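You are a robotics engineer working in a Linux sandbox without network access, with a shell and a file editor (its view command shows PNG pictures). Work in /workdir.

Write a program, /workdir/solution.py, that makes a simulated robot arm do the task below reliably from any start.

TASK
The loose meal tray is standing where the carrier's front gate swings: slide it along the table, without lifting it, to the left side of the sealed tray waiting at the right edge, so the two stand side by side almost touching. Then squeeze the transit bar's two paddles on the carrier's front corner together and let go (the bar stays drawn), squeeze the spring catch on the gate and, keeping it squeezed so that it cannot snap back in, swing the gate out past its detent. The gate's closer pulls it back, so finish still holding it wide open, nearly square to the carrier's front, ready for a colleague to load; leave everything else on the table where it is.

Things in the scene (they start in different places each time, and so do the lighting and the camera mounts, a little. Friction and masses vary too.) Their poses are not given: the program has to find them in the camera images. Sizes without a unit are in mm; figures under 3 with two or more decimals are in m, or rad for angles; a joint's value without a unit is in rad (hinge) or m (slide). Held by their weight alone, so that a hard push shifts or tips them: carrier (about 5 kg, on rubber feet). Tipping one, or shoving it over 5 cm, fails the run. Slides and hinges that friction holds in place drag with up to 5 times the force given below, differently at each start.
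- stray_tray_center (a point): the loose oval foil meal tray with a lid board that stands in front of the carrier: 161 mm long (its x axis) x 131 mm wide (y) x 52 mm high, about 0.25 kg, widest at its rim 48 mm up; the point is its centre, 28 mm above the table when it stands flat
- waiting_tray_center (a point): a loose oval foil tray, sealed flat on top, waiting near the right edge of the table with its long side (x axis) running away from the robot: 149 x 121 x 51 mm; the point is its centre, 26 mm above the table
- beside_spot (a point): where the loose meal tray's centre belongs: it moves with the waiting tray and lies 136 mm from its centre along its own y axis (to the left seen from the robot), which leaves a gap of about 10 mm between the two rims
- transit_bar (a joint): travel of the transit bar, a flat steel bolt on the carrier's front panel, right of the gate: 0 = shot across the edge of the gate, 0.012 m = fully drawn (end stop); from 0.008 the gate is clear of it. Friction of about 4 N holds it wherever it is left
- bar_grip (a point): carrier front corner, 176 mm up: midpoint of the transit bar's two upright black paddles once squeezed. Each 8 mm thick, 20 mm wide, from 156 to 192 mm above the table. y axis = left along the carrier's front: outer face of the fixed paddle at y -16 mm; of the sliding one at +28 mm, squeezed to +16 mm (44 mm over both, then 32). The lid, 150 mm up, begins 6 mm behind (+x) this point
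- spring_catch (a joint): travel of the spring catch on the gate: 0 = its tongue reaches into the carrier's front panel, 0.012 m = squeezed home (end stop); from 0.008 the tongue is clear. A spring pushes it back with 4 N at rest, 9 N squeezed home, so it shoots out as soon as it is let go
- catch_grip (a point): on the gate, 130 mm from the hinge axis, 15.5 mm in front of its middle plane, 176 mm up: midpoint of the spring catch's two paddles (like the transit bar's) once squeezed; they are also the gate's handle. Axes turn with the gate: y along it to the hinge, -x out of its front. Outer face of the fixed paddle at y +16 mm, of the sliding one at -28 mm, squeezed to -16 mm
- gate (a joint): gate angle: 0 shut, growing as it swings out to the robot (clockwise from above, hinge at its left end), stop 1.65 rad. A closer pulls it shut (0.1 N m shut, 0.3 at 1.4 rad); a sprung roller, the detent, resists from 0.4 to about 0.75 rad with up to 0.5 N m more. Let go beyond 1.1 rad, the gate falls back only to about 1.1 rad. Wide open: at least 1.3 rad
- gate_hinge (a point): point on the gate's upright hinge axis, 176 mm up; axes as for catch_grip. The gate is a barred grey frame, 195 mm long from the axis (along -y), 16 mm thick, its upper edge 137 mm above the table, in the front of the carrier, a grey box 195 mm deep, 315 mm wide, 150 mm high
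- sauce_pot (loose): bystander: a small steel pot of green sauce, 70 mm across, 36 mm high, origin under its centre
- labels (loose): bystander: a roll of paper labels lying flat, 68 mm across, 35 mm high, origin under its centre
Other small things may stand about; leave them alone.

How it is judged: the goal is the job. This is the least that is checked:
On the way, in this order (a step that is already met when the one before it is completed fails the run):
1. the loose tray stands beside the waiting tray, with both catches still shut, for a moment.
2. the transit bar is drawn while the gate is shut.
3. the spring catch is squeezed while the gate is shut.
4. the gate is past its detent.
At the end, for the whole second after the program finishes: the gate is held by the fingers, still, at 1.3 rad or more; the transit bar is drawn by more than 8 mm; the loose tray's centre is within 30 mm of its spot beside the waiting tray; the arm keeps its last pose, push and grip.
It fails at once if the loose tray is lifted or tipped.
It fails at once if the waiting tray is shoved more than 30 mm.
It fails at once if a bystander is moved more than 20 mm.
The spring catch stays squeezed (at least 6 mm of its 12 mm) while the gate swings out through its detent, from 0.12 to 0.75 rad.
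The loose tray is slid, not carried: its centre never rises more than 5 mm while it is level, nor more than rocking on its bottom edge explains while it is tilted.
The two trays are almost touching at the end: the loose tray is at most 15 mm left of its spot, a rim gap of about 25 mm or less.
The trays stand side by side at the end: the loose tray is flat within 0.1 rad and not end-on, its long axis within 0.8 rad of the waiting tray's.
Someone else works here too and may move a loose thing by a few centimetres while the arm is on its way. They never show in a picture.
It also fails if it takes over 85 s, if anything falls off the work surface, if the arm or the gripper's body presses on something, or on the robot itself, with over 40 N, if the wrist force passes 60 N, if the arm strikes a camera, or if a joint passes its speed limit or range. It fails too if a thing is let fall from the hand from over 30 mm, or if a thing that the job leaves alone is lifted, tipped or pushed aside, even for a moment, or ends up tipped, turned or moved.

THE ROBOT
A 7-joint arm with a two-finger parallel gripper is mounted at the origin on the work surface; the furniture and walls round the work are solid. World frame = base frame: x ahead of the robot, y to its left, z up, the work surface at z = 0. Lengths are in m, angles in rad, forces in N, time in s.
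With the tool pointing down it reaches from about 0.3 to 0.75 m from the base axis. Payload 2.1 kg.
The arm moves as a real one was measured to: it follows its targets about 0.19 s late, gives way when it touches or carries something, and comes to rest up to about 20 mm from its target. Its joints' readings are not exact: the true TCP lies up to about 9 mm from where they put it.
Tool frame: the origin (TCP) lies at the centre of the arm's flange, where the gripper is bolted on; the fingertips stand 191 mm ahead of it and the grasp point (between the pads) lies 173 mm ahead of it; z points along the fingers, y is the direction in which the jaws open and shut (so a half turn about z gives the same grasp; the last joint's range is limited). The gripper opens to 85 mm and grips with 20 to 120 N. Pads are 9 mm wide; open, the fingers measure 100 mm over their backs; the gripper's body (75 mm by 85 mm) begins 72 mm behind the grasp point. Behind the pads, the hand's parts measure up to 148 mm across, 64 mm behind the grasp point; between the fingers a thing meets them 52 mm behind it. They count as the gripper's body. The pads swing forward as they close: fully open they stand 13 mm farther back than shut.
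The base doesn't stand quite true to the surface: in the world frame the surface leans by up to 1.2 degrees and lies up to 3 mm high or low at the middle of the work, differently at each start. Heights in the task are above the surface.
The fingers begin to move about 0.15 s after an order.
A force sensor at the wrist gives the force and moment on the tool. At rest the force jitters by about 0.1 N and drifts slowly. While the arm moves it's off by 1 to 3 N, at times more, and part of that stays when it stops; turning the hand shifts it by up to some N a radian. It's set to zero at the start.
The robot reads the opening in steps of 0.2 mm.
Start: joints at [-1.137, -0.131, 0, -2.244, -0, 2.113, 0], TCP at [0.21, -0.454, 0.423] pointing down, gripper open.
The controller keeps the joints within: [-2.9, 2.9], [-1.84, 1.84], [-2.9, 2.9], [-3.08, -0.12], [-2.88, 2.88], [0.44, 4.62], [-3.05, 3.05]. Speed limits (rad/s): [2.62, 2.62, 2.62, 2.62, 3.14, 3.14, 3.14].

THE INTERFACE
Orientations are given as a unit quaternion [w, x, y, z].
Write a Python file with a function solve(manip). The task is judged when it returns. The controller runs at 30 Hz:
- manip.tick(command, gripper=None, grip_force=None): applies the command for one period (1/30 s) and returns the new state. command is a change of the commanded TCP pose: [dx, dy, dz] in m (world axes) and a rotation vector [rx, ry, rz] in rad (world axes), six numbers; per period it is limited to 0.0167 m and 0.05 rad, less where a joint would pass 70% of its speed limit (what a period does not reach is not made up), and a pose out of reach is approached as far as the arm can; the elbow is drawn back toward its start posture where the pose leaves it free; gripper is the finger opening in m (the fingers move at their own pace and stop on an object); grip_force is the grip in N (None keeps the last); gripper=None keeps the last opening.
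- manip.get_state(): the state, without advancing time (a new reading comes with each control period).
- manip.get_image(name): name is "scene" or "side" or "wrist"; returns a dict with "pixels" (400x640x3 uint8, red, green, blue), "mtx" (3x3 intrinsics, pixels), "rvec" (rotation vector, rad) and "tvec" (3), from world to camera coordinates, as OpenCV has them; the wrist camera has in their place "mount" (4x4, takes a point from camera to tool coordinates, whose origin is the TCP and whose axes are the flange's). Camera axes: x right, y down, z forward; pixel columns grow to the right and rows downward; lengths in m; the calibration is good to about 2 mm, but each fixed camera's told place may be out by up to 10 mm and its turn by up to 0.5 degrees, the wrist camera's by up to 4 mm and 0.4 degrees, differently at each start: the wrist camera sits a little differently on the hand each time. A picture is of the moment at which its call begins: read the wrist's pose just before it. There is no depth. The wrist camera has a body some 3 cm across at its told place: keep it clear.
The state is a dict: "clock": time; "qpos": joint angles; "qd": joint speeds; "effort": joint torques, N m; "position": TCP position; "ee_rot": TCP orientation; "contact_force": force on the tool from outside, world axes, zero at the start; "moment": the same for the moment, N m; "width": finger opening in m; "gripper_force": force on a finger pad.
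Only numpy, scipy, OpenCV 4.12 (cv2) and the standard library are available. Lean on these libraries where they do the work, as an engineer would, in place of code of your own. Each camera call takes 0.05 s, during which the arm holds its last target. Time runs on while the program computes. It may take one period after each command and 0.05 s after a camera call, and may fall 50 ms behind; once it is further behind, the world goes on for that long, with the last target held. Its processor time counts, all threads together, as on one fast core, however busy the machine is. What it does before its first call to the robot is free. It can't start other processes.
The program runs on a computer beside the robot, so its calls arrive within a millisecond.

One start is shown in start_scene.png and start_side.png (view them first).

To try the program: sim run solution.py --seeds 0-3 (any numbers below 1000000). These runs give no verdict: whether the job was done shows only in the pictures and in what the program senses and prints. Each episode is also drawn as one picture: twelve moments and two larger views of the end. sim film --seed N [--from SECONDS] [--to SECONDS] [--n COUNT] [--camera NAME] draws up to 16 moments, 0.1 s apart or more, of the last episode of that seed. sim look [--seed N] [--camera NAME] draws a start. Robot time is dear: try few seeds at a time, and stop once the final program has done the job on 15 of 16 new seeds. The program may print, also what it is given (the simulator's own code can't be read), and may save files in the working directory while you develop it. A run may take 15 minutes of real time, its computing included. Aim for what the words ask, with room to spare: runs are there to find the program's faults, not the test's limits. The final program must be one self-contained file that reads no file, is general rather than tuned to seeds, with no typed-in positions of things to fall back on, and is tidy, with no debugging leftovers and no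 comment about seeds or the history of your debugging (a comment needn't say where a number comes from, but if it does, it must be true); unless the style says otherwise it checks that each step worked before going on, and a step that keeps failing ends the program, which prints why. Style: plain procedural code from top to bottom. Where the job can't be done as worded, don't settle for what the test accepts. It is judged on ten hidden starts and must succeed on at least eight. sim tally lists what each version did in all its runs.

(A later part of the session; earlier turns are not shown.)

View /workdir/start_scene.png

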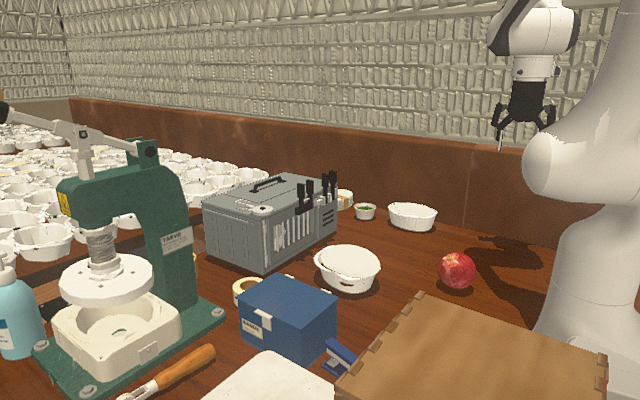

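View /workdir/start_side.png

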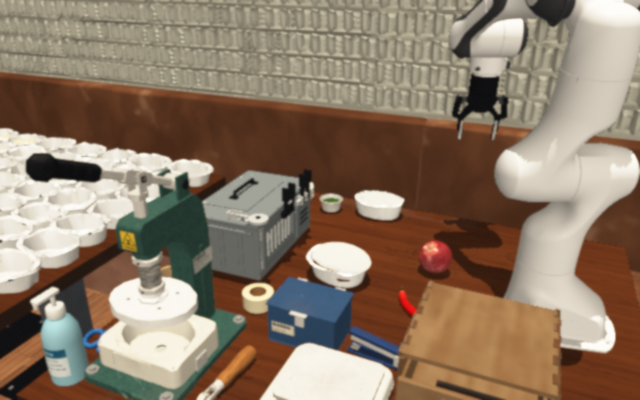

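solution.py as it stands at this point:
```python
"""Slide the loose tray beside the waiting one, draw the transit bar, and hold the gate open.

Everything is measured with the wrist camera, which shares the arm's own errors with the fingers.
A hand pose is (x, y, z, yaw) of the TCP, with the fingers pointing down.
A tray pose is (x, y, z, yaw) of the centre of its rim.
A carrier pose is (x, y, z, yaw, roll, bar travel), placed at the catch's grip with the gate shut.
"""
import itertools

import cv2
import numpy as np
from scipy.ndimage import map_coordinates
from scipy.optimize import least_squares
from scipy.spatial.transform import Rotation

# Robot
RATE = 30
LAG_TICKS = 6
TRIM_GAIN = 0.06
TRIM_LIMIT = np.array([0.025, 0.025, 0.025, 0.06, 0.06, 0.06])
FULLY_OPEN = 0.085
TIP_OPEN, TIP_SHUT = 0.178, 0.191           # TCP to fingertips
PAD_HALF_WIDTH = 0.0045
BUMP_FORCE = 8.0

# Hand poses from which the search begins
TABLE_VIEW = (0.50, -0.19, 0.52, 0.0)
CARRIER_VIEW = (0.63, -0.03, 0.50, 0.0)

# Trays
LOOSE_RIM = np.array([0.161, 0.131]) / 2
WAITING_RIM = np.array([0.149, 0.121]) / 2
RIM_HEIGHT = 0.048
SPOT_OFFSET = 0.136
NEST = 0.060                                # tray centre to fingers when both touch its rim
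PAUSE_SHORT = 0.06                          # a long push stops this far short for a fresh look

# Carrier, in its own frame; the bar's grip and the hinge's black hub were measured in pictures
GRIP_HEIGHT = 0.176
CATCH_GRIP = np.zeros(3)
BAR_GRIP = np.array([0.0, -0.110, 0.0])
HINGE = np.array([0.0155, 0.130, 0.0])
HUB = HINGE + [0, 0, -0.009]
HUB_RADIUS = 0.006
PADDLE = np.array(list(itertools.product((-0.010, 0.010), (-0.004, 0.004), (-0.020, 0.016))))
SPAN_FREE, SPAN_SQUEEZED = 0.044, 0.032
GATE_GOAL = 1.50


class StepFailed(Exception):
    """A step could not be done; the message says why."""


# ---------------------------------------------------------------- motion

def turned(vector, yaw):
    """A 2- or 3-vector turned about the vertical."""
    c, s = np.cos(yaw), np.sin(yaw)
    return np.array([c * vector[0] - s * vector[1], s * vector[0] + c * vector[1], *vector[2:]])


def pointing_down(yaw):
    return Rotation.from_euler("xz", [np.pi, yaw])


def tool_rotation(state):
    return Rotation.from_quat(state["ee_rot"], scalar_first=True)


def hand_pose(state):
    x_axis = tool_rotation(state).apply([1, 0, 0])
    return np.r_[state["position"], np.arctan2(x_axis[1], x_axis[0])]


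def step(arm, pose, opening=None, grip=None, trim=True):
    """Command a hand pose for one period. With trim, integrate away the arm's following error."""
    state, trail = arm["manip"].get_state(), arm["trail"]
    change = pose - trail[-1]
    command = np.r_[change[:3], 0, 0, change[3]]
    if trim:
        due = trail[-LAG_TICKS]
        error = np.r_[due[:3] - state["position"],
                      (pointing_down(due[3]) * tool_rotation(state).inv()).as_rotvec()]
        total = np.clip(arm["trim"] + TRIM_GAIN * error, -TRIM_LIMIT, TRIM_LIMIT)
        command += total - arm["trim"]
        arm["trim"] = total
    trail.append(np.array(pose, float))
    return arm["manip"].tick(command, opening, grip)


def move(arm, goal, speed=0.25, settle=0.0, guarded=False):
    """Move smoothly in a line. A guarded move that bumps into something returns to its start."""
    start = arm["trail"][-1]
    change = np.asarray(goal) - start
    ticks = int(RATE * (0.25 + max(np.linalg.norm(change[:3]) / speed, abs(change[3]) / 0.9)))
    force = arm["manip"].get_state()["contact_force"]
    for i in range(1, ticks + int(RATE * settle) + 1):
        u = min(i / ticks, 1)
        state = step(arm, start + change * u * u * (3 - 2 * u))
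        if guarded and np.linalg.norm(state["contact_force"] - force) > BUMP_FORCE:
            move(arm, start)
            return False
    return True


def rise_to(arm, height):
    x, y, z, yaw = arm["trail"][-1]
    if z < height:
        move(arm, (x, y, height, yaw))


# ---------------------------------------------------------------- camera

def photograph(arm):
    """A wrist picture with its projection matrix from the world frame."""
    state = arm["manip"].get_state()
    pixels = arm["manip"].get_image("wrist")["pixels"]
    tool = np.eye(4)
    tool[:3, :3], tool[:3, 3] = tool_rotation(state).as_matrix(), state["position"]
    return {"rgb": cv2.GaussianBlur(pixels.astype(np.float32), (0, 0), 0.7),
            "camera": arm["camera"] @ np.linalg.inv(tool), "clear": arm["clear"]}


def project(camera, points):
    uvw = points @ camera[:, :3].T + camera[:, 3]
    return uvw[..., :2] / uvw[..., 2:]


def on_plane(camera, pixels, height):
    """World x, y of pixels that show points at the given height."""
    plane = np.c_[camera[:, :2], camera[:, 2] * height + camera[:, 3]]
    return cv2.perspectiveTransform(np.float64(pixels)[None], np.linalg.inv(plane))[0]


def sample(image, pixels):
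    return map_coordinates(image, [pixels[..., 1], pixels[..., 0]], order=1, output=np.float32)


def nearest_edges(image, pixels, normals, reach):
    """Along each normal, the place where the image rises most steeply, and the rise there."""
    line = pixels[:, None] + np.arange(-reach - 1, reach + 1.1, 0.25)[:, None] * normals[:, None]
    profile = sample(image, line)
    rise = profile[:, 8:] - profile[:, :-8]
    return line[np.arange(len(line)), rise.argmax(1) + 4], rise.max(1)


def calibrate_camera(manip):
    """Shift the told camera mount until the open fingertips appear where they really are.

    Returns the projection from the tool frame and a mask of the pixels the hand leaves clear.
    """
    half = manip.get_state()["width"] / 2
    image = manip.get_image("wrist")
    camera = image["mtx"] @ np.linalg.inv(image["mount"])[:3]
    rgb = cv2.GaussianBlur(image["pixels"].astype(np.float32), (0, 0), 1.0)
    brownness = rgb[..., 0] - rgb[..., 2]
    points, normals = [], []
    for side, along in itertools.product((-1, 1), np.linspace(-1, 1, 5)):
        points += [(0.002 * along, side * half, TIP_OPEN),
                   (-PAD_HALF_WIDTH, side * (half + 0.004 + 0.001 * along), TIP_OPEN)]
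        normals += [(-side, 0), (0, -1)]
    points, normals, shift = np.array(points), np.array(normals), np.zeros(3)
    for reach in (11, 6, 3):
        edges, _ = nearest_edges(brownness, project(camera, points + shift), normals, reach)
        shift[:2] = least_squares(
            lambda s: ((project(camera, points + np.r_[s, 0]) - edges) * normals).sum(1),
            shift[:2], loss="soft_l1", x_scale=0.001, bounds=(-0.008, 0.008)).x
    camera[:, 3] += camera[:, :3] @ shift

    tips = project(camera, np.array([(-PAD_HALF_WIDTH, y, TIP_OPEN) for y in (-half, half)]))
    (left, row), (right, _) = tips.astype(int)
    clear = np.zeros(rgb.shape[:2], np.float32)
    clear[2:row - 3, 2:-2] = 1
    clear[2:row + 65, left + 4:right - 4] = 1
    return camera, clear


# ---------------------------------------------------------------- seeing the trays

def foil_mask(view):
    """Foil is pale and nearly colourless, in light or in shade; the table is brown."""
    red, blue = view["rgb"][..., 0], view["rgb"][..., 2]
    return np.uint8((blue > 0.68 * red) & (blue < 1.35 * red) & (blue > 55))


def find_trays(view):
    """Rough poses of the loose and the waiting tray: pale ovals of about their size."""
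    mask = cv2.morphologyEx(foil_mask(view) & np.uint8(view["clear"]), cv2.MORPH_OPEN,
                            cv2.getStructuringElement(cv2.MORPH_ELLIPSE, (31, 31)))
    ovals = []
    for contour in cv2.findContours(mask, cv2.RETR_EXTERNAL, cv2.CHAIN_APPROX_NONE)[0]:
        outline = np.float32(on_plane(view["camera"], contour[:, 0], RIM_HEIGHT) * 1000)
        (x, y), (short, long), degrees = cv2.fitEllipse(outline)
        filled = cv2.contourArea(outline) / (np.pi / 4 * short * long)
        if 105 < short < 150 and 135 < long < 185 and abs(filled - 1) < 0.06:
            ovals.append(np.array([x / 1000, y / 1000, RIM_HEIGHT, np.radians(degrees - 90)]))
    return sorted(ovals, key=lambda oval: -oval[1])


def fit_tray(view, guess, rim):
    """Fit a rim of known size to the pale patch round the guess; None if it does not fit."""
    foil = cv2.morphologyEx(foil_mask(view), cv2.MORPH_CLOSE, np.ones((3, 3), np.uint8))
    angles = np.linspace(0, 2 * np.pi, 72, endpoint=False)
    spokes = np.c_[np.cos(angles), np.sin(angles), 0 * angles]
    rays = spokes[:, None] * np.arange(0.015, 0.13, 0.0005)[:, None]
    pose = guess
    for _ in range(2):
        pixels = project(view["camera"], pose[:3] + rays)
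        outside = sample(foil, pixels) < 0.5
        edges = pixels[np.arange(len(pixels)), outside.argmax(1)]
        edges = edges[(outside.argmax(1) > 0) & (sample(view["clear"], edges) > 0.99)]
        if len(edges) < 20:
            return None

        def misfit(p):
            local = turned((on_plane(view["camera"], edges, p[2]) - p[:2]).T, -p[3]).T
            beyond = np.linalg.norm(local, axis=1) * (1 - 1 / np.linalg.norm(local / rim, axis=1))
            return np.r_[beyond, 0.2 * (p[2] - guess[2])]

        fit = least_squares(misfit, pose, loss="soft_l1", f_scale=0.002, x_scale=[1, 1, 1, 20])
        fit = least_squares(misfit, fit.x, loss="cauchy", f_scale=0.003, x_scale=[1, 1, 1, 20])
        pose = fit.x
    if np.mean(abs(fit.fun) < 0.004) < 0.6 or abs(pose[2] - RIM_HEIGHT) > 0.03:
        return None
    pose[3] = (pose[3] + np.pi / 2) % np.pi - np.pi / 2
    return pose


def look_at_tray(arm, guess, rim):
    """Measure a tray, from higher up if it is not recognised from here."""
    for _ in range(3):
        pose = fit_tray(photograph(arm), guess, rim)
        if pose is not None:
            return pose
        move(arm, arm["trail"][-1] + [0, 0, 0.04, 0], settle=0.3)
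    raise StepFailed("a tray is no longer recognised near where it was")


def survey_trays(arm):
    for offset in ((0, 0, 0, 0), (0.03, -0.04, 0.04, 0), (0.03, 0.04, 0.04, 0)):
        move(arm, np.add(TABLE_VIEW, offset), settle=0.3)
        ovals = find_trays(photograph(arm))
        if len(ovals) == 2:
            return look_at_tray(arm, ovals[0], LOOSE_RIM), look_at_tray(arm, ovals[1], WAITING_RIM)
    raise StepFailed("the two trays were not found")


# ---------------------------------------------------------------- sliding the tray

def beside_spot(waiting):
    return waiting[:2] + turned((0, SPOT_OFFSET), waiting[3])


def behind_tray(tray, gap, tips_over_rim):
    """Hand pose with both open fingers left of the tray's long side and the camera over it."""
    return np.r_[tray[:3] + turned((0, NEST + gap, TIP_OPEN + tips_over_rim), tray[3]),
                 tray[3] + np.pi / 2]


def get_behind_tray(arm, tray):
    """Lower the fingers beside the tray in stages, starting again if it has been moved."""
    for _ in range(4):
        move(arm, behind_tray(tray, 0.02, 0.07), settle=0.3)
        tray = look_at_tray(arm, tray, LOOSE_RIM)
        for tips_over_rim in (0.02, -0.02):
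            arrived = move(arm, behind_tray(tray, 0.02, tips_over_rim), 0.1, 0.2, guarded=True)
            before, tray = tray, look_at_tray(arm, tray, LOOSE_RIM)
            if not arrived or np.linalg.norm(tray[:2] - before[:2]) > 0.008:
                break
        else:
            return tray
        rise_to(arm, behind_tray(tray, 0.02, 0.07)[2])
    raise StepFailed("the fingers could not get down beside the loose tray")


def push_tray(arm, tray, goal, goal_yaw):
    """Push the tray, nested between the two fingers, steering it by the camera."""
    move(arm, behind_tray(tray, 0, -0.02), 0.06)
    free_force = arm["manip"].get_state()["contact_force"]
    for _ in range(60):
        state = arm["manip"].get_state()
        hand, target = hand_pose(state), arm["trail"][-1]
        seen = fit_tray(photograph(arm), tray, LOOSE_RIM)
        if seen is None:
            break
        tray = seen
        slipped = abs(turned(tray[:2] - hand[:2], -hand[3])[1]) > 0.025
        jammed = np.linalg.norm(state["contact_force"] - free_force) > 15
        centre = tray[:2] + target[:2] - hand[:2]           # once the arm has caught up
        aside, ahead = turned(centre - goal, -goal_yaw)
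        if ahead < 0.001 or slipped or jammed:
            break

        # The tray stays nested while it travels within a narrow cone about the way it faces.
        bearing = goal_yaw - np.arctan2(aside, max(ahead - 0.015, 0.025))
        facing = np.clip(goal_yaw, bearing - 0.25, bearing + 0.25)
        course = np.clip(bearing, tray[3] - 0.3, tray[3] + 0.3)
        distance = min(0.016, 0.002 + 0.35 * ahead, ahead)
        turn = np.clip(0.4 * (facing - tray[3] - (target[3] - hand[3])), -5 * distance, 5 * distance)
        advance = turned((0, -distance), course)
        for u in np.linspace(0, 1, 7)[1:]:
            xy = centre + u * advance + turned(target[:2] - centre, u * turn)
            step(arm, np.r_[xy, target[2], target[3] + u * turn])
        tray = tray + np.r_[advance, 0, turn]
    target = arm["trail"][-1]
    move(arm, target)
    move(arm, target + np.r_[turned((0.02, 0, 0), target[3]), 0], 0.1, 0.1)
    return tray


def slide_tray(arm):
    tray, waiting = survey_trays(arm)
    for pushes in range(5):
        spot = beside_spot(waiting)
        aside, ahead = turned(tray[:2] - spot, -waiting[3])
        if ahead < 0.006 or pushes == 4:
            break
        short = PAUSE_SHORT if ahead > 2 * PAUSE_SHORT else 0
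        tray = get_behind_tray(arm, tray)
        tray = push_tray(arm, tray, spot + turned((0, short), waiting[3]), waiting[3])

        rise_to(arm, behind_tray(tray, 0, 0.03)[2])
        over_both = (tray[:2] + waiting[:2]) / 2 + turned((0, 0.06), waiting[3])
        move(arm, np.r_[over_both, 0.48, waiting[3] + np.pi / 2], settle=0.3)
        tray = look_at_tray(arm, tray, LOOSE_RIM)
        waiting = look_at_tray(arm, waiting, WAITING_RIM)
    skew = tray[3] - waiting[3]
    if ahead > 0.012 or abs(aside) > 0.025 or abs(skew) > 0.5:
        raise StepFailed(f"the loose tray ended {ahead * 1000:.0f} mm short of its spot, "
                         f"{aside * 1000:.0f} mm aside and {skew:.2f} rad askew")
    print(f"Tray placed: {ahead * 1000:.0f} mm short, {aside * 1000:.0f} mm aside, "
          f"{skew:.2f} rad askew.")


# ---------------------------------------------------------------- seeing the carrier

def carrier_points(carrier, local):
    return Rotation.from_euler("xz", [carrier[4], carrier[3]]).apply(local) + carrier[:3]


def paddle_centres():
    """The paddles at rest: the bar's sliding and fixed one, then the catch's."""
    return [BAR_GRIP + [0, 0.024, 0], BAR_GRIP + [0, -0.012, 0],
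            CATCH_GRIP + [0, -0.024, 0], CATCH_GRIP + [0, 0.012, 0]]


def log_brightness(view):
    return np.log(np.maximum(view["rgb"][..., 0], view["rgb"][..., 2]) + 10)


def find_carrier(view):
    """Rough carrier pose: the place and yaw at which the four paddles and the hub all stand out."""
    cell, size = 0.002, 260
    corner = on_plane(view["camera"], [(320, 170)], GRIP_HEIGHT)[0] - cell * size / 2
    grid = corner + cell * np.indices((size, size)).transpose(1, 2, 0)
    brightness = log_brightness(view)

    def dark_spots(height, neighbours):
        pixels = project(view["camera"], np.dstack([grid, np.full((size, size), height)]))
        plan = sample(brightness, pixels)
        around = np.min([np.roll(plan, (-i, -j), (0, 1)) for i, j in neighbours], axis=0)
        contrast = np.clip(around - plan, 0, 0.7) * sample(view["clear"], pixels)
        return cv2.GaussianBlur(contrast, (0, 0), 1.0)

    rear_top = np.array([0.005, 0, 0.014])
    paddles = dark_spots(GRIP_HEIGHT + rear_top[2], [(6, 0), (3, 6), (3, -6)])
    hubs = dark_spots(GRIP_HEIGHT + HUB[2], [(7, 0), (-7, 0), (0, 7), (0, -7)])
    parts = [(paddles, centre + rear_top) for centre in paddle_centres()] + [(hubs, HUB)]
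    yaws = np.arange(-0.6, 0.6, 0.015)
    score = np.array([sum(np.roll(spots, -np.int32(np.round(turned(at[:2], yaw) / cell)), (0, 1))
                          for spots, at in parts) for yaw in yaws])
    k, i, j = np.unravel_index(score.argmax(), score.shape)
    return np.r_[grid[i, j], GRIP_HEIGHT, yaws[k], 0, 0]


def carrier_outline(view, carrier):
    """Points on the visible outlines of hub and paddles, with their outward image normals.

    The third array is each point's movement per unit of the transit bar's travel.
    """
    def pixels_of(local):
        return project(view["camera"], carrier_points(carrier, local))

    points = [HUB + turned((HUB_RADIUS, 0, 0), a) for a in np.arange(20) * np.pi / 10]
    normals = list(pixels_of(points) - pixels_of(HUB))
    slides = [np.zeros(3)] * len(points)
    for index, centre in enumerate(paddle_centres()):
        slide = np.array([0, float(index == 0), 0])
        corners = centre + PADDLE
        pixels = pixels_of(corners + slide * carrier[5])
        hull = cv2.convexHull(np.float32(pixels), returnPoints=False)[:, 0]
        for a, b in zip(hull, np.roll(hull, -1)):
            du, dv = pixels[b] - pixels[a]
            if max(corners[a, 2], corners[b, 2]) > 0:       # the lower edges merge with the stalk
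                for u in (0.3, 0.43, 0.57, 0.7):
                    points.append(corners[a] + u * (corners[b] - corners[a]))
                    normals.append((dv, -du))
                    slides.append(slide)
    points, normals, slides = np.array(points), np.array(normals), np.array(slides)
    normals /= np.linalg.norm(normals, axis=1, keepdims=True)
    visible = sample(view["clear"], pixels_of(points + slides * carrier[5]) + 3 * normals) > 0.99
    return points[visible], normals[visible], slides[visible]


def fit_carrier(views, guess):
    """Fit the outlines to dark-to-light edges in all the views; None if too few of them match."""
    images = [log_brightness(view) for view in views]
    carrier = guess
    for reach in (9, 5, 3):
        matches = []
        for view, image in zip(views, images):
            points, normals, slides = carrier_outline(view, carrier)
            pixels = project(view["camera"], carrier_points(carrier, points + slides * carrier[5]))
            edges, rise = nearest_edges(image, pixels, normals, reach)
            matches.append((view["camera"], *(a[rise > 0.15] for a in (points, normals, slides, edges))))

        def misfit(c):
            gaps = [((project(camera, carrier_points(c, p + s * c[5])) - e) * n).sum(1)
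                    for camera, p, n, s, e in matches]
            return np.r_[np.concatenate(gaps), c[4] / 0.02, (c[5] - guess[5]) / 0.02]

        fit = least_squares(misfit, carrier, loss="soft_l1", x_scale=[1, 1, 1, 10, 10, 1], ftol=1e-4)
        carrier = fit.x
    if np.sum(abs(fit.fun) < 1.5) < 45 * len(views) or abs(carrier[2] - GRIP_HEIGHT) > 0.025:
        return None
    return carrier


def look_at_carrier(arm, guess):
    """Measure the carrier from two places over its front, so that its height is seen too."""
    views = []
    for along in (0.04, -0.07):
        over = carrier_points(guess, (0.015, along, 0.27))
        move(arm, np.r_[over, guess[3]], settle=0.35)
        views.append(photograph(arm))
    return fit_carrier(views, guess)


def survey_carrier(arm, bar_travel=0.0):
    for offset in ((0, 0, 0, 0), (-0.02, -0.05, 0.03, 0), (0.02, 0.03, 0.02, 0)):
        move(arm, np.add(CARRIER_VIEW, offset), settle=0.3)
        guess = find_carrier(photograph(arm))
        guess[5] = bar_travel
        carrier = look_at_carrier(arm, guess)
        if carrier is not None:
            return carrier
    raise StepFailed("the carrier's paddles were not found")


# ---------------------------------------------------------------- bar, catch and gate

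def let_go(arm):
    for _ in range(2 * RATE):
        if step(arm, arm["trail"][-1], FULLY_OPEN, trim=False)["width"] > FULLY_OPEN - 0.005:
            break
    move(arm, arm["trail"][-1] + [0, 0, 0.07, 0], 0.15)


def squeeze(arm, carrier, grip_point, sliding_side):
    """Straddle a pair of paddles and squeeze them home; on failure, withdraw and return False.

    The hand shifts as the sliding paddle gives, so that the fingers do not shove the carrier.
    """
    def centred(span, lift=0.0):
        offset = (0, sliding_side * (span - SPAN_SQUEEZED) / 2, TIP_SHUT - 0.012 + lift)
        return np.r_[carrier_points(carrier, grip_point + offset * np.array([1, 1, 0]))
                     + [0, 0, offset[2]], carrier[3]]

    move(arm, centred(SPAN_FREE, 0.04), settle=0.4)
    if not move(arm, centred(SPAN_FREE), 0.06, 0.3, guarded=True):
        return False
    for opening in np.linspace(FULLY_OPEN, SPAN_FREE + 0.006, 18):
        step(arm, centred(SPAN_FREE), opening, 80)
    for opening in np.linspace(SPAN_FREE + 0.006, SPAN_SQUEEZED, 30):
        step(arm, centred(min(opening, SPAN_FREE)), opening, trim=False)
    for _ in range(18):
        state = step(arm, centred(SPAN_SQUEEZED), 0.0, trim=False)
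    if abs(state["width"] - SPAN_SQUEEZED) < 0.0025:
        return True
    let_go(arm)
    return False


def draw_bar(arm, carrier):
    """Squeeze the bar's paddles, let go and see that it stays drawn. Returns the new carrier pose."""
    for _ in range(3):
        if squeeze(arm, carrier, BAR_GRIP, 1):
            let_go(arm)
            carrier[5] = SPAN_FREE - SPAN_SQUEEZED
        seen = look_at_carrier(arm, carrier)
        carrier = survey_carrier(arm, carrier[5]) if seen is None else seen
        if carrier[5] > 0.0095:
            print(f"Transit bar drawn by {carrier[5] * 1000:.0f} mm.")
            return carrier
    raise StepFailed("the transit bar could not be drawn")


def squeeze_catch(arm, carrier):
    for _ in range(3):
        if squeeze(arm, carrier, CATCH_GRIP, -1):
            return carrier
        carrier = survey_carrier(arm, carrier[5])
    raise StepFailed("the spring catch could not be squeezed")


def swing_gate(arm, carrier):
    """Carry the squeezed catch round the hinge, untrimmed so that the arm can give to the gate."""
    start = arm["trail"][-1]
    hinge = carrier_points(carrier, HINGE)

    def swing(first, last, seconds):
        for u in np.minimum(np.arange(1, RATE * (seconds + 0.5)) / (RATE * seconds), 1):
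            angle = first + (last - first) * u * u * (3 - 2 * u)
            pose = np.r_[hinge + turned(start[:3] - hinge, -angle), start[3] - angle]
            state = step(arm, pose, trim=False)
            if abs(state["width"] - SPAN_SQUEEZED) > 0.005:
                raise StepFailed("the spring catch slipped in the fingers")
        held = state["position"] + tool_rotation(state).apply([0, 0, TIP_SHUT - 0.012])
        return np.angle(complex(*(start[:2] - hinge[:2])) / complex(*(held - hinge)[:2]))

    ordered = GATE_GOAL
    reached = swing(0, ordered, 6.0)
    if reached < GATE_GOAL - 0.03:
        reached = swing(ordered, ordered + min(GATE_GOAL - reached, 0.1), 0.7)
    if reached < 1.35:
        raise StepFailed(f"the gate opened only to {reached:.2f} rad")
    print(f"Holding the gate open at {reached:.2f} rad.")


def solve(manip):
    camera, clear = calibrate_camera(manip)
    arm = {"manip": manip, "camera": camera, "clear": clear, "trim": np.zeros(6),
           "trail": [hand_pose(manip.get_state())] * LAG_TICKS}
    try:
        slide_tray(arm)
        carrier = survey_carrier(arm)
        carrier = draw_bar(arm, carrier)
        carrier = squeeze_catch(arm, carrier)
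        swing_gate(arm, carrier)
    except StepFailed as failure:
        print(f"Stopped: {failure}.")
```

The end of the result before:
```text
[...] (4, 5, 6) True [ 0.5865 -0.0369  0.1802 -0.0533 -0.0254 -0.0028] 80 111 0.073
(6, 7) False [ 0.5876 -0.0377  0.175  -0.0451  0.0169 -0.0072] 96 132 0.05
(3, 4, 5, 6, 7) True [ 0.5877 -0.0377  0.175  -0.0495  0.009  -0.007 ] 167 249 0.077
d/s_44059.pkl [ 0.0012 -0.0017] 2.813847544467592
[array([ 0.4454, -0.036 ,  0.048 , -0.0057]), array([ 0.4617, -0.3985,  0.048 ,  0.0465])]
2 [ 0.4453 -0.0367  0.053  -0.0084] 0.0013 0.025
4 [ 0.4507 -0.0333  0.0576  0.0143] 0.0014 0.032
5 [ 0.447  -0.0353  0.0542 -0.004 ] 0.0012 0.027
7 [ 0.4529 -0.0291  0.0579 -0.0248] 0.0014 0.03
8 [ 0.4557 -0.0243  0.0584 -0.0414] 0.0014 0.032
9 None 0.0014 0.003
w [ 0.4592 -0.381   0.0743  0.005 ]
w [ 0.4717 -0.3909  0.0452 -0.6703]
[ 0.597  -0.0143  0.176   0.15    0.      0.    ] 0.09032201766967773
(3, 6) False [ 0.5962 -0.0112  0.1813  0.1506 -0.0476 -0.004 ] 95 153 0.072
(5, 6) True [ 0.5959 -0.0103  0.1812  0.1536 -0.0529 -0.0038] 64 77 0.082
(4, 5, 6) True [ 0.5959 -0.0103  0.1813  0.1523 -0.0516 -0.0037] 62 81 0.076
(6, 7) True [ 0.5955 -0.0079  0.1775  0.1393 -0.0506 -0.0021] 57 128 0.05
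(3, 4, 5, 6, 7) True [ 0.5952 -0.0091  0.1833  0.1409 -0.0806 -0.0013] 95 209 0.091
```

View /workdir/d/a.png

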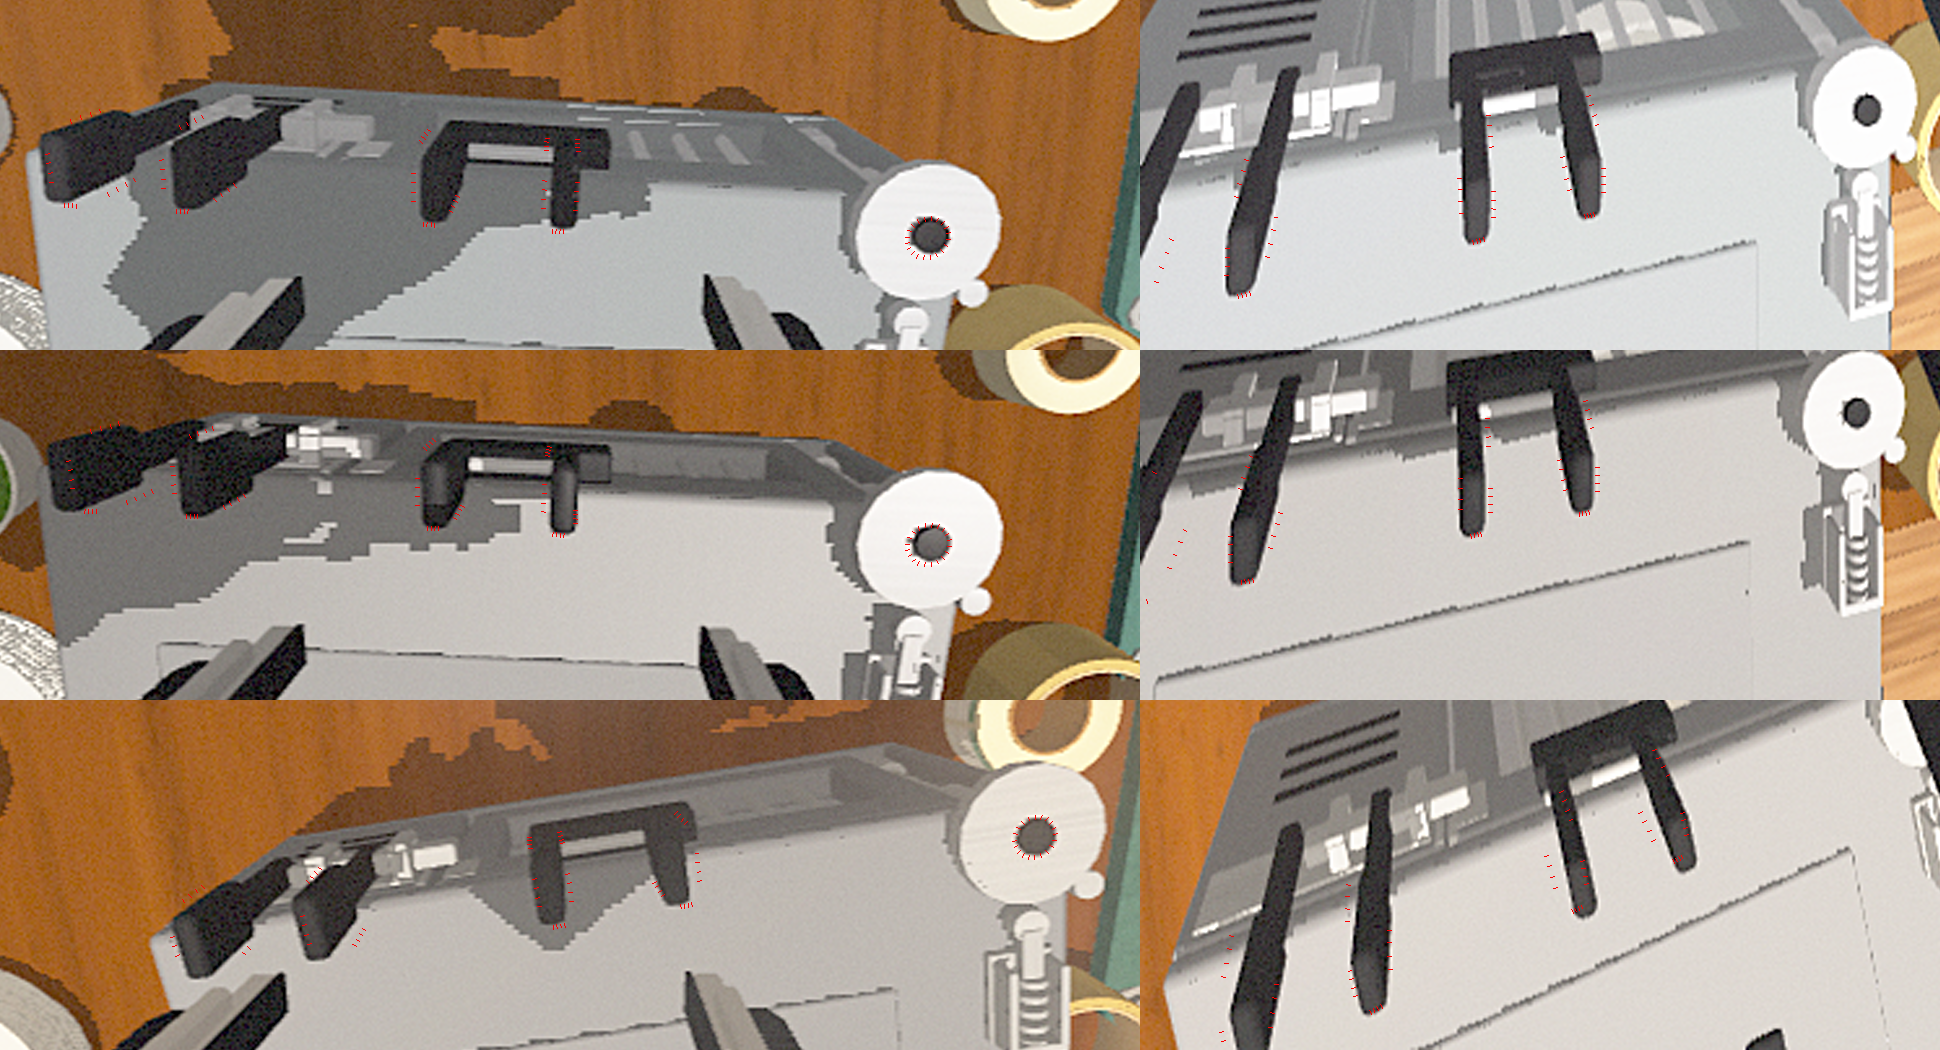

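```bash
cd /workdir; cat > ba.py <<'E'
import pickle,glob,cv2,numpy as np,itertools
from scipy.spatial.transform import Rotation as Rot
from scipy.optimize import least_squares
np.set_printoptions(precision=4,suppress=True,linewidth=200)
for f in sorted(glob.glob('d/s_*.pkl'))+['d/old3.pkl']:
    o=pickle.load(open(f,'rb'))[2:10];K=o[0][2]['mtx'];M=o[0][2]['mount']
    m=np.zeros((400,640),'u1');m[:228]=1;sift=cv2.SIFT_create(contrastThreshold=.015)
    F=[sift.detectAndCompute(cv2.cvtColor(e[2]['pixels'],7),m) for e in o];P=[]
    for a,b in itertools.combinations(range(8),2):
        g=[x for x,y in cv2.BFMatcher().knnMatch(F[a][1],F[b][1],2) if x.distance<.65*y.distance]
        if len(g)<15:continue
        A=np.array([F[a][0][x.queryIdx].pt for x in g]);B=np.array([F[b][0][x.trainIdx].pt for x in g])
        k=cv2.findFundamentalMat(A,B,cv2.FM_RANSAC,2.)[1][:,0]>0;P.append((a,b,A[k],B[k]))
    def res(p,free):
        r=[]
        def ray(i,U):
            R=Rot.from_rotvec(p[8+3*i:11+3*i])*Rot.from_quat(o[i][1]['ee_rot'],scalar_first=True);x=(U-.25-K[:2,2])/K[0,0]/(1+p[6]);x=x*(1+p[7]*(x**2).sum(1))[:,None]
            return o[i][1]['position']+R.apply(M[:3,3]+p[:3]),(R*Rot.from_rotvec(p[3:6])).apply(np.c_[x,np.ones(len(x))]@M[:3,:3].T)
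        for a,b,A,B in P:
            c,u=ray(a,A);d,v=ray(b,B);n=np.cross(d-c,u);n2=np.cross(d-c,v);r.append(302*(n*v).sum(1)/np.sqrt((n**2).sum(1)+(n2**2).sum(1)))
        return np.r_[np.concatenate(r),p[:3]/.004,p[3:6]/.02,p[6:8]/free[0],p[8:]/free[1]]
    for free in ((1e-5,1e-6),(.1,1e-6),(.1,.003)):
        s=least_squares(res,np.zeros(32),args=(free,),loss='soft_l1',f_scale=.5,x_scale='jac');print(f,len(s.fun),np.median(abs(s.fun)).round(2),s.x[:8],s.x[8:].std().round(4))
E
python3 ba.py
```

```text
d/s_40045.pkl 337 0.32 [ 0.0014 -0.0002  0.0172  0.0284  0.0061  0.0233  0.     -0.    ] 0.0
d/s_40045.pkl 337 1.92 [ 0.0682 -0.065   0.      0.0595 -0.0348 -0.4736  8.6621 -0.0171] 0.0
d/s_40045.pkl 337 0.29 [-0.1057  0.0463 -0.0001 -0.0073 -0.2224  0.0145 17.8966 -0.0036] 0.0096
d/s_40142.pkl 336 0.55 [-0.0071  0.0085  0.0146  0.0249  0.0112  0.0258  0.     -0.    ] 0.0
d/s_40142.pkl 336 1.46 [-0.1221  0.0434 -0.0012 -0.0203 -0.1102 -0.1351  3.8389 -7.4245] 0.0
d/s_40142.pkl 336 0.34 [-0.1181  0.0397  0.0003 -0.0077 -0.2069  0.0339 19.0282 -0.003 ] 0.0119
d/s_44059.pkl 377 1.04 [ 0.0075  0.0909 -0.0019  0.0263  0.0123  0.0392  0.     -0.    ] 0.0
d/s_44059.pkl 377 2.37 [-0.0558  0.0634 -0.0032 -0.1102 -0.0861 -0.2283 13.1384 -0.0052] 0.0
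d/s_44059.pkl 377 0.29 [-0.1059  0.0521  0.      0.0555 -0.1818  0.5981 21.2175 -0.002 ] 0.0076
d/old3.pkl 291 0.43 [-0.0029  0.0033  0.0045  0.0179  0.0055  0.0272  0.     -0.    ] 0.0
d/old3.pkl 291 1.48 [ 0.0013 -0.0005 -0.0022  0.3753 -0.0435 -0.3235  9.9691 -0.0028] 0.0
d/old3.pkl 291 0.23 [ 0.0001 -0.0001 -0.      0.4463 -0.0994  0.0028 13.3889 -0.0039] 0.0081
```

```bash
cd /workdir; sed -i 's|r.append(302\*(n\*v)|r.append(302*(1+p[6])/(1+p[7]*((((A-K[:2,2])**2+(B-K[:2,2])**2)/2/302**2).sum(1)))*(n*v)|; s|p\[:3\]/.004,p\[3:6\]/.02|p[:3]/.001,p[3:6]/.005|; s|(.1,1e-6),(.1,.003)|(.02,1e-6),(.02,.001)|' ba.py; python3 ba.py
```

```text
d/s_40045.pkl 337 0.39 [ 0.0004  0.0002  0.0003  0.0287  0.0063  0.0241 -0.      0.    ] 0.0
d/s_40045.pkl 337 0.39 [ 0.0001 -0.0001  0.0002  0.0226  0.0105  0.0272 -0.0278 -0.001 ] 0.0
d/s_40045.pkl 337 0.27 [-0.0006 -0.0059  0.0001  0.0115  0.0147  0.0199 -0.0178  0.0015] 0.0017
d/s_40142.pkl 336 0.51 [-0.0049  0.0072  0.0003  0.0242  0.0074  0.0256 -0.     -0.    ] 0.0
d/s_40142.pkl 336 0.63 [-0.0008  0.0003  0.0003  0.004   0.0177  0.0274 -0.0621 -0.0045] 0.0
d/s_40142.pkl 336 0.43 [-0.0018  0.0001  0.0001  0.0063  0.0285  0.015  -0.0786 -0.0082] 0.0025
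d/s_44059.pkl 377 1.04 [ 0.0075  0.0908 -0.0001  0.0249  0.0121  0.0384 -0.     -0.    ] 0.0
d/s_44059.pkl 377 0.9 [ 0.0107  0.0892 -0.      0.0011  0.0122  0.0477 -0.0994 -0.0133] 0.0
d/s_44059.pkl 377 0.53 [ 0.0115  0.0887  0.0001 -0.0004  0.0112  0.0399 -0.1174  0.0001] 0.0031
d/old3.pkl 291 0.47 [-0.0001  0.0001  0.0002  0.0168  0.0059  0.0268 -0.     -0.    ] 0.0
d/old3.pkl 291 0.48 [-0.0002  0.0002  0.0002  0.0142  0.0074  0.0271 -0.011  -0.0008] 0.0
d/old3.pkl 291 0.41 [ 0.      0.0001  0.      0.0231 -0.0043  0.0315 -0.0323  0.0021] 0.002
```

```bash
cd /workdir; cat > geo.py <<'E'
exec(open('off.py').read().split('rows=[]')[0])
D=[]
for f in sorted(glob.glob('d/s_*.pkl')):
    o=pickle.load(open(f,'rb'));cam,clear=S.calibrate_camera(M(o[9]));print(last[0].fun.round(1))
    V={k:S.photograph(dict(manip=M(o[k]),camera=cam,clear=clear)) for k in range(2,10)}
    V[7]['clear']=clear*0;V[7]['clear'][2:295,2:]=1;V[6]['clear']=clear.copy();V[6]['clear'][2:260,400:]=1
    g=S.find_carrier(V[3]);S.fit_carrier([V[3]],g);g=last[0].x.copy();g[4:]=0
    for k in (3,6,7):
        S.fit_carrier([V[k]],g);D.append([V[k],last[0].x[:5]])
G=np.array([0,-.113,-.009,.006,0]);X=np.array([d[1] for d in D])
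for reach in (8,6,4,3,3):
    S.BAR_GRIP[:2]=G[:2];S.HUB[2]=G[2];S.HUB_RADIUS=G[3];G0=G.copy();MM=[]
    for (v,_),x in zip(D,X):
        c=np.r_[x,0];p,n,s=S.carrier_outline(v,c);e,r=S.nearest_edges(S.log_brightness(v),S.project(v['camera'],S.carrier_points(c,p)),n,reach);k=r>.15;MM.append((v,p[k],n[k],e[k]))
    def res(z):
        d=z[:5]-G0;R=[]
        for (v,p,n,e),x in zip(MM,z[5:].reshape(-1,5)):
            q=p.copy();q[p[:,1]<-.06,:2]+=d[:2];h=p[:,1]>.1;q[h]=S.HUB+(p[h]-S.HUB)*z[3]/G0[3]+[0,0,d[2]]
            R+=[((S.project(v['camera'],S.carrier_points(x,q))-e)*n).sum(1)+z[4]*~h,[x[4]/.005]]
        return np.concatenate(R)
    s=ls(res,np.r_[G,X.ravel()],loss='soft_l1',x_scale='jac');G=s.x[:5];X=s.x[5:].reshape(-1,5);print(G,np.median(abs(s.fun)),np.mean(abs(s.fun)<1),len(s.fun))
print(X)
E
python3 geo.py
```

```text
[ 0.7  0.5 -0.3 -1.5 -0.3 -1.5 -0.3 -1.5 -3.5 -1.5  0.7 -0.2 -1.6  0.5 -2.6  1.5 -2.6  2.3  2.9  2.3]
[ 0.3 -0.4 -1.7 -1.4 -1.7 -1.4  1.3 -1.4 -2.7 -0.4  0.1 -0.1 -1.1  0.9 -2.4  1.9 -3.1  2.4  2.9  2.4]
[ 1.5 -0.4  0.5  0.3  0.3  0.3 -0.5  1.3 -0.7  2.8  1.  -0.4  1.  -0.4 -2.3 -0.4 -2.3 -0.4  2.5 -0.4]
[ 0.0001 -0.1165 -0.0128  0.0059 -0.9369] 0.35005791051186363 0.9038737446197992 697
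[-0.0002 -0.1165 -0.012   0.0058 -0.9059] 0.32879826489507324 0.9151343705799151 707
[-0.0002 -0.1165 -0.012   0.0058 -0.9043] 0.336308832267909 0.924822695035461 705
[-0.0002 -0.1166 -0.0116  0.0058 -0.8881] 0.3240802268682764 0.9301994301994302 702
[-0.0002 -0.1165 -0.0118  0.0058 -0.8933] 0.34072016393031146 0.9373219373219374 702
[[ 0.6    -0.0404  0.1825 -0.0588  0.0021]
 [ 0.5994 -0.0371  0.1822 -0.0554 -0.0013]
 [ 0.5985 -0.0382  0.186  -0.0601 -0.001 ]
 [ 0.5881 -0.039   0.1775 -0.0485  0.0069]
 [ 0.5879 -0.0368  0.1772 -0.0444  0.0085]
 [ 0.5858 -0.0386  0.1783 -0.0453  0.0017]
 [ 0.5985 -0.0129  0.1777  0.1571 -0.0046]
 [ 0.5976 -0.0101  0.1776  0.1608 -0.0078]
 [ 0.6031 -0.0038  0.1806  0.1651 -0.001 ]]
```

```bash
cd /workdir; python3 - <<'E'
s=open('solution.py').read()
s=s.replace("[0.0, -0.110, 0.0]","[0.0, -0.1165, 0.0]").replace("[0, 0, -0.009]","[0, 0, -0.012]").replace("HUB_RADIUS = 0.006","HUB_RADIUS = 0.0058")
s=s.replace("PADDLE = np.array(list(itertools.product((-0.010, 0.010), (-0.004, 0.004), (-0.020, 0.016))))",
"# A paddle's corners, drawn in a little because its edges are rounded\nPADDLE = np.array(list(itertools.product((-0.0093, 0.0093), (-0.0034, 0.0034), (-0.020, 0.0155))))")
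a=s.index("    rgb = cv2.GaussianBlur(image[");b=s.index("    camera[:, 3] += ")
s=s[:a]+'''    rgb = cv2.GaussianBlur(image["pixels"].astype(np.float32), (0, 0), 0.7)
    brightness = log_brightness(rgb)
    borders, outward = [], []                               # of each black pad: both sides, the tip
    for side, u in itertools.product((-1, 1), np.linspace(-1, 1, 8)):
        z = TIP_OPEN - 0.013 + 0.010 * u
        borders += [(PAD_HALF_WIDTH, side * half, z), (-PAD_HALF_WIDTH, side * (half + 0.001), z),
                    (0.003 * u, side * half, TIP_OPEN)]
        outward += [(1, -side, 0), (-1, side, 0), (0, -side, 0)]
    borders, outward = np.array(borders), 0.0007 * np.array(outward)
    shifts = np.mgrid[-0.007:0.007:57j, -0.007:0.007:57j, 0:1].reshape(3, -1, 1).transpose(1, 2, 0)
    contrast = (sample(brightness, project(camera, shifts + borders + outward))
                - sample(brightness, project(camera, shifts + borders - outward)))
    shift = shifts[contrast.sum(1).argmax(), 0]
'''+s[b:]
lb='''def log_brightness(view):
    return np.log(np.maximum(view["rgb"][..., 0], view["rgb"][..., 2]) + 10)


'''
s=s.replace(lb,"").replace("def nearest_edges",'''def log_brightness(rgb):
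    return np.log(np.maximum(rgb[..., 0], rgb[..., 2]) + 10)


def nearest_edges''').replace("log_brightness(view)",'log_brightness(view["rgb"])')
open('solution.py','w').write(s)
E
cat > t.py <<'E'
exec(open('off.py').read().split('rows=[]')[0])
for f in sorted(glob.glob('d/*.pkl')):
    o=pickle.load(open(f,'rb'));r=[]
    for k in (2,3,4,5,6,9):
        cam,_=S.calibrate_camera(M(o[k]));r.append((o[k][2]['mount'][:3,3]+np.linalg.solve(cam[:,:3],cam[:,3]))[:2]*1000)
    print(np.array(r).ravel())
E
python3 t.py
cat solution.py > p2.py; cat >> p2.py <<'E'
def solve(manip):
    import pickle
    np.set_printoptions(precision=4,suppress=True,linewidth=200)
    camera, clear = calibrate_camera(manip)
    arm = {"manip": manip, "camera": camera, "clear": clear, "trim": np.zeros(6),"trail": [hand_pose(manip.get_state())] * LAG_TICKS}
    t,w=survey_trays(arm);print(t,w);out=[]
    for dx,dy,z,yaw in [(0,-.1,.48,0),(0,0,.48,0),(0,.1,.48,0),(0,0,.48,0),(.06,0,.48,0),(0,0,.48,0),(-.06,0,.48,0),(0,0,.48,0),(0,0,.58,0),(0,0,.48,0),(0,0,.40,0),(0,0,.48,0),(0,0,.48,-.8),(0,0,.48,0),(0,0,.48,.8),(0,0,.48,1.57),(0,0,.58,1.57),(0,0,.4,1.57),(0,0,.3,1.57)]:
        p=t[:2]+[dx,dy]+turned((.066,-.018),yaw);move(arm,np.r_[p,z,yaw],settle=.6)
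        out.append(('w',manip.get_state(),manip.get_image('wrist')))
        print(dx,dy,z,yaw,fit_tray(photograph(arm),t,LOOSE_RIM))
    pickle.dump(out,open('d/cal.pk','wb'))
E
sim run p2.py --seeds 1
```

```text
[ 1.5  -1.75  1.5  -1.75  1.75 -1.75  1.75 -1.75  1.75 -1.75  1.5  -1.75]
[ 1.   -2.25  1.25 -2.25  1.25 -2.25  3.75 -0.    1.   -2.25  1.25 -2.25]
[ 1.75 -1.75  1.5  -1.75  1.75 -1.75  2.   -1.5   1.75 -1.75  1.75 -1.75]
[0.75 1.75 0.75 1.75 0.75 1.75 1.   2.   0.75 1.75 0.75 1.75]
seed 1: ran (30.33 s)
  peaks (forces smoothed over 0.04 s; joint_speed as a share of its limit): {'wrist_N': 1.77, 'joint_speed': 0.31}
  printed:
    [ 0.444  -0.0343  0.0516 -0.042 ] [ 0.4597 -0.3891  0.0616  0.0888]
    0 -0.1 0.48 0 [ 0.4452 -0.0332  0.0529 -0.0213]
    0 0 0.48 0 [ 0.4482 -0.0318  0.0558 -0.0068]
    0 0.1 0.48 0 [ 0.4517 -0.0294  0.0595 -0.0111]
    0 0 0.48 0 [ 0.4485 -0.0316  0.0555 -0.0082]
    0.06 0 0.48 0 [ 0.4492 -0.033   0.0557  0.0116]
    0 0 0.48 0 [ 0.4485 -0.0316  0.0557 -0.0063]
    -0.06 0 0.48 0 [ 0.4478 -0.0304  0.0564 -0.0284]
    0 0 0.48 0 [ 0.4487 -0.0319  0.0553 -0.001 ]
    0 0 0.58 0 [ 0.4487 -0.0343  0.0576 -0.0192]
    0 0 0.48 0 [ 0.4486 -0.0316  0.0556 -0.0115]
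    0 0 0.4 0 [ 0.4484 -0.0294  0.0546 -0.0058]
    0 0 0.48 0 [ 0.4487 -0.0319  0.0556 -0.0096]
    0 0 0.48 -0.8 [ 0.4467 -0.0314  0.0557  0.0018]
    0 0 0.48 0 [ 0.4488 -0.0317  0.0558 -0.011 ]
    0 0 0.48 0.8 [ 0.4506 -0.0302  0.0568 -0.0195]
    0 0 0.48 1.57 [ 0.4514 -0.0285  0.0574 -0.011 ]
    0 0 0.58 1.57 [ 0.4516 -0.0309  0.0617 -0.0294]
    0 0 0.4 1.57 [ 0.4509 -0.0264  0.0564 -0.0047]
    0 0 0.3 1.57 [ 0.4504 -0.024   0.0548 -0.0033]
seed 1 drawn, picture: /workdir/pics/film_9_1.png
1 run
```

```bash
cd /workdir; python3 - <<'E'
s=open('solution.py').read()
def R(a,b,n=1):
    global s
    assert s.count(a)>=1,a
    s=s.replace(a,b)
R('''def tool_rotation(state):
    return Rotation.from_quat(state["ee_rot"], scalar_first=True)


def hand_pose(state):
''','''def tool_rotation(arm, state):
    """The hand's orientation, corrected by the lean that the joints' readings miss."""
    return arm["lean"] * Rotation.from_quat(state["ee_rot"], scalar_first=True)


def hand_pose(arm, state):
''')
R("tool_rotation(state)","tool_rotation(arm, state)");R("hand_pose(state)","hand_pose(arm, state)")
R('''    return {"rgb": cv2.GaussianBlur(pixels.astype(np.float32), (0, 0), 0.7),
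''','''    return {"rgb": cv2.GaussianBlur(pixels.astype(np.float32), (0, 0), 0.7), "tcp": tool[:3, 3],
''')
R('''"trail": [hand_pose(manip.get_state())] * LAG_TICKS}''','''"lean": Rotation.identity()}
    arm["trail"] = [hand_pose(arm, manip.get_state())] * LAG_TICKS''')
R('''    tray, waiting = survey_trays(arm)
''','''    tray, waiting = survey_trays(arm)
    parallax = np.zeros(2)      # a tray as seen from pushing height, less the same seen from above
''')
R('''tray = push_tray(arm, tray, spot + turned((0, short), waiting[3]), waiting[3])
''','''tray = push_tray(arm, tray, spot + parallax + turned((0, short), waiting[3]), waiting[3])
        close_up = look_at_tray(arm, tray, LOOSE_RIM)
''')
R('''        waiting = look_at_tray(arm, waiting, WAITING_RIM)
''','''        waiting = look_at_tray(arm, waiting, WAITING_RIM)
        parallax = np.clip(close_up[:2] - tray[:2], -0.012, 0.012)
''')
a=s.index("def fit_carrier");b=s.index("# ------",a)
s=s[:a]+'''def leaned(view, lean):
    """The view as it is if the hand was turned by this small rotation vector more than was thought."""
    undo = np.eye(4)
    undo[:3, :3] = Rotation.from_rotvec(-lean).as_matrix()
    undo[:3, 3] = view["tcp"] - undo[:3, :3] @ view["tcp"]
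    return {**view, "camera": view["camera"] @ undo}


def fit_carrier(views, guess):
    """Fit the outlines to dark-to-light edges in all the views.

    Returns the carrier's pose, the hand's lean, and the number of outline points that match.
    """
    images = [log_brightness(view["rgb"]) for view in views]
    unknowns = np.r_[guess, 0, 0, 0]
    for reach in (8, 5, 3):
        carrier, matches = unknowns[:6], []
        for view, image in zip(views, images):
            trued = leaned(view, unknowns[6:])
            points, normals, slides = carrier_outline(trued, carrier)
            pixels = project(trued["camera"], carrier_points(carrier, points + slides * carrier[5]))
            edges, rise = nearest_edges(image, pixels, normals, reach)
            matches.append((view, *(a[rise > 0.15] for a in (points, normals, slides, edges))))

        def misfit(u):
            gaps = [(project(leaned(view, u[6:])["camera"], carrier_points(u, p + s * u[5])) - e) * n
                    for view, p, n, s, e in matches]
            return np.r_[np.vstack(gaps).sum(1), np.r_[u[4:6] - guess[4:6], u[6:]] / 0.02]

        fit = least_squares(misfit, unknowns, loss="soft_l1", x_scale="jac", ftol=1e-4)
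        unknowns = fit.x
    return unknowns[:6], unknowns[6:], np.sum(abs(fit.fun) < 1.5)


def survey_carrier(arm, bar_travel):
    """Measure the carrier from three places, which also reveals how the hand leans."""
    for offset in ((0, 0, 0, 0), (-0.02, -0.05, 0.02, 0), (0.02, 0.03, -0.02, 0)):
        move(arm, np.add(CARRIER_VIEW, offset), settle=0.35)
        views = [photograph(arm)]
        guess = find_carrier(views[0], bar_travel)
        for along in (0.03, -0.07):
            move(arm, np.r_[carrier_points(guess, (0.015, along, 0.27)), guess[3]], settle=0.35)
            views.append(photograph(arm))
        carrier, lean, matching = fit_carrier(views, guess)
        if matching > 150 and abs(carrier[2] - GRIP_HEIGHT) < 0.025:
            arm["lean"] = Rotation.from_rotvec(lean) * arm["lean"]
            return carrier
    raise StepFailed("the carrier's paddles were not found")


'''+s[b:]
R("def find_carrier(view):","def find_carrier(view, bar_travel):")
R('''    parts = [(paddles, centre + rear_top) for centre in paddle_centres()] + [(hubs, HUB)]
''','''    tops = PADDLE_CENTRES + PADDLE_SLIDES * bar_travel + rear_top
    parts = [(paddles, top) for top in tops] + [(hubs, HUB)]
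''')
R("yaws[k], 0, 0]","yaws[k], 0, bar_travel]")
a=s.index("def paddle_centres");b=s.index("def find_carrier");s=s[:a]+s[b:]
R("SPAN_FREE, SPAN_SQUEEZED = ",'''# The paddles at rest (the bar's sliding and fixed one, then the catch's) and how the bar moves them
PADDLE_CENTRES = np.array([BAR_GRIP + [0, 0.024, 0], BAR_GRIP + [0, -0.012, 0],
                           CATCH_GRIP + [0, -0.024, 0], CATCH_GRIP + [0, 0.012, 0]])
PADDLE_SLIDES = np.array([(0, -1, 0), (0, 0, 0), (0, 0, 0), (0, 0, 0)])
SPAN_FREE, SPAN_SQUEEZED = ''')
R('''    for index, centre in enumerate(paddle_centres()):
        slide = np.array([0, float(index == 0), 0])
''','''    for centre, slide in zip(PADDLE_CENTRES, PADDLE_SLIDES):
''')
R('''        seen = look_at_carrier(arm, carrier)
        carrier = survey_carrier(arm, carrier[5]) if seen is None else seen
''','''        carrier = survey_carrier(arm, carrier[5])
''')
R("survey_carrier(arm)\n","survey_carrier(arm, bar_travel=0.0)\n")
R("(0.63, -0.03, 0.50, 0.0)","(0.60, -0.03, 0.54, 0.0)")
open('solution.py','w').write(s)
E
cat > dbg_tail.py <<'E'

np.set_printoptions(precision=4,suppress=True,linewidth=200)
_solve=solve
def solve(manip):
    import pickle
    log=[];pics=[];ev=[]
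    class W:
        def get_state(s):return manip.get_state()
        def get_image(s,n):
            st=manip.get_state();i=manip.get_image(n);pics.append((n,st,i));return i
        def tick(s,*a):
            st=manip.tick(*a);log.append(st);return st
    def wrap(n,show):
        f=globals()[n]
        def g(*a,**k):
            t=manip.get_state()['clock'];r=f(*a,**k);ev.append((n,t,manip.get_state()['clock'],pickle.loads(pickle.dumps(r))))
            if show(r):print('%5.1f'%ev[-1][2],n,r,*([round(manip.get_state()['width'],4)] if n=='squeeze' else []))
            return r
        globals()[n]=g
    for n in 'survey_trays get_behind_tray push_tray fit_carrier squeeze'.split():wrap(n,lambda r:1)
    wrap('fit_tray',lambda r:r is None);wrap('move',lambda r:not r)
    try:_solve(W())
    finally:
        k=int(pics[0][2]['pixels'].sum())%100000;print('log',k)
        pickle.dump((log,pics,ev),open('d/r_%d.pk'%k,'wb'))
E
cat solution.py dbg_tail.py > dbg.py; sim run dbg.py --seeds 2
```

```text
seed 2: ran (70.95 s, 0.1 s of it while the program computed)
  peaks (forces smoothed over 0.04 s; joint_speed as a share of its limit): {'wrist_N': 10.64, 'joint_speed': 0.5}; upsets: ['stray_tray was moved 19 mm at 3.5 s']
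  printed:
      2.4 survey_trays (array([ 0.4502, -0.0079,  0.0531, -0.3077]), array([ 0.4477, -0.3713,  0.0494, -0.0364]))
      6.3 get_behind_tray [ 0.4739 -0.0052  0.051  -0.3034]
     10.9 push_tray [ 0.4526 -0.1708  0.0487 -0.0393]
     16.4 get_behind_tray [ 0.4529 -0.1731  0.0493 -0.0345]
     19.2 push_tray [ 0.4527 -0.2231  0.0481  0.0236]
    Tray placed: 2 mm short, -0 mm aside, 0.07 rad askew.
     25.7 fit_carrier (array([ 0.5892, -0.0357,  0.1777, -0.066 ,  0.0296, -0.0002]), array([ 0.0202, -0.004 , -0.0191]), np.int64(243))
     31.2 squeeze False 0.085
     34.5 fit_carrier (array([ 0.5889, -0.034 ,  0.1776, -0.0675,  0.0349,  0.0059]), array([0.0052, 0.0005, 0.0001]), np.int64(211))
     40.1 squeeze False 0.085
     43.4 fit_carrier (array([ 0.5892, -0.0348,  0.1778, -0.0647,  0.032 ,  0.0116]), array([-0.0023, -0.0004,  0.0005]), np.int64(238))
    Transit bar drawn by 12 mm.
     49.0 squeeze False 0.085
     52.1 fit_carrier (array([ 0.5893, -0.0346,  0.178 , -0.0649,  0.0299,  0.0118]), array([-0.0001, -0.0006,  0.0005]), np.int64(240))
     57.7 squeeze False 0.085
     60.8 fit_carrier (array([ 0.5893, -0.0352,  0.1777, -0.065 ,  0.0294,  0.0119]), array([-0.0018,  0.0001, -0.0005]), np.int64(243))
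     66.4 squeeze False 0.085
     69.5 fit_carrier (array([ 0.5892, -0.035 ,  0.1779, -0.0656,  0.0289,  0.0117]), array([ 0.0006,  0.0002, -0.0002]), np.int64(240))
    Stopped: the spring catch could not be squeezed.
    log 91406
seed 2 drawn, picture: /workdir/pics/film_10_2.png
1 run
```

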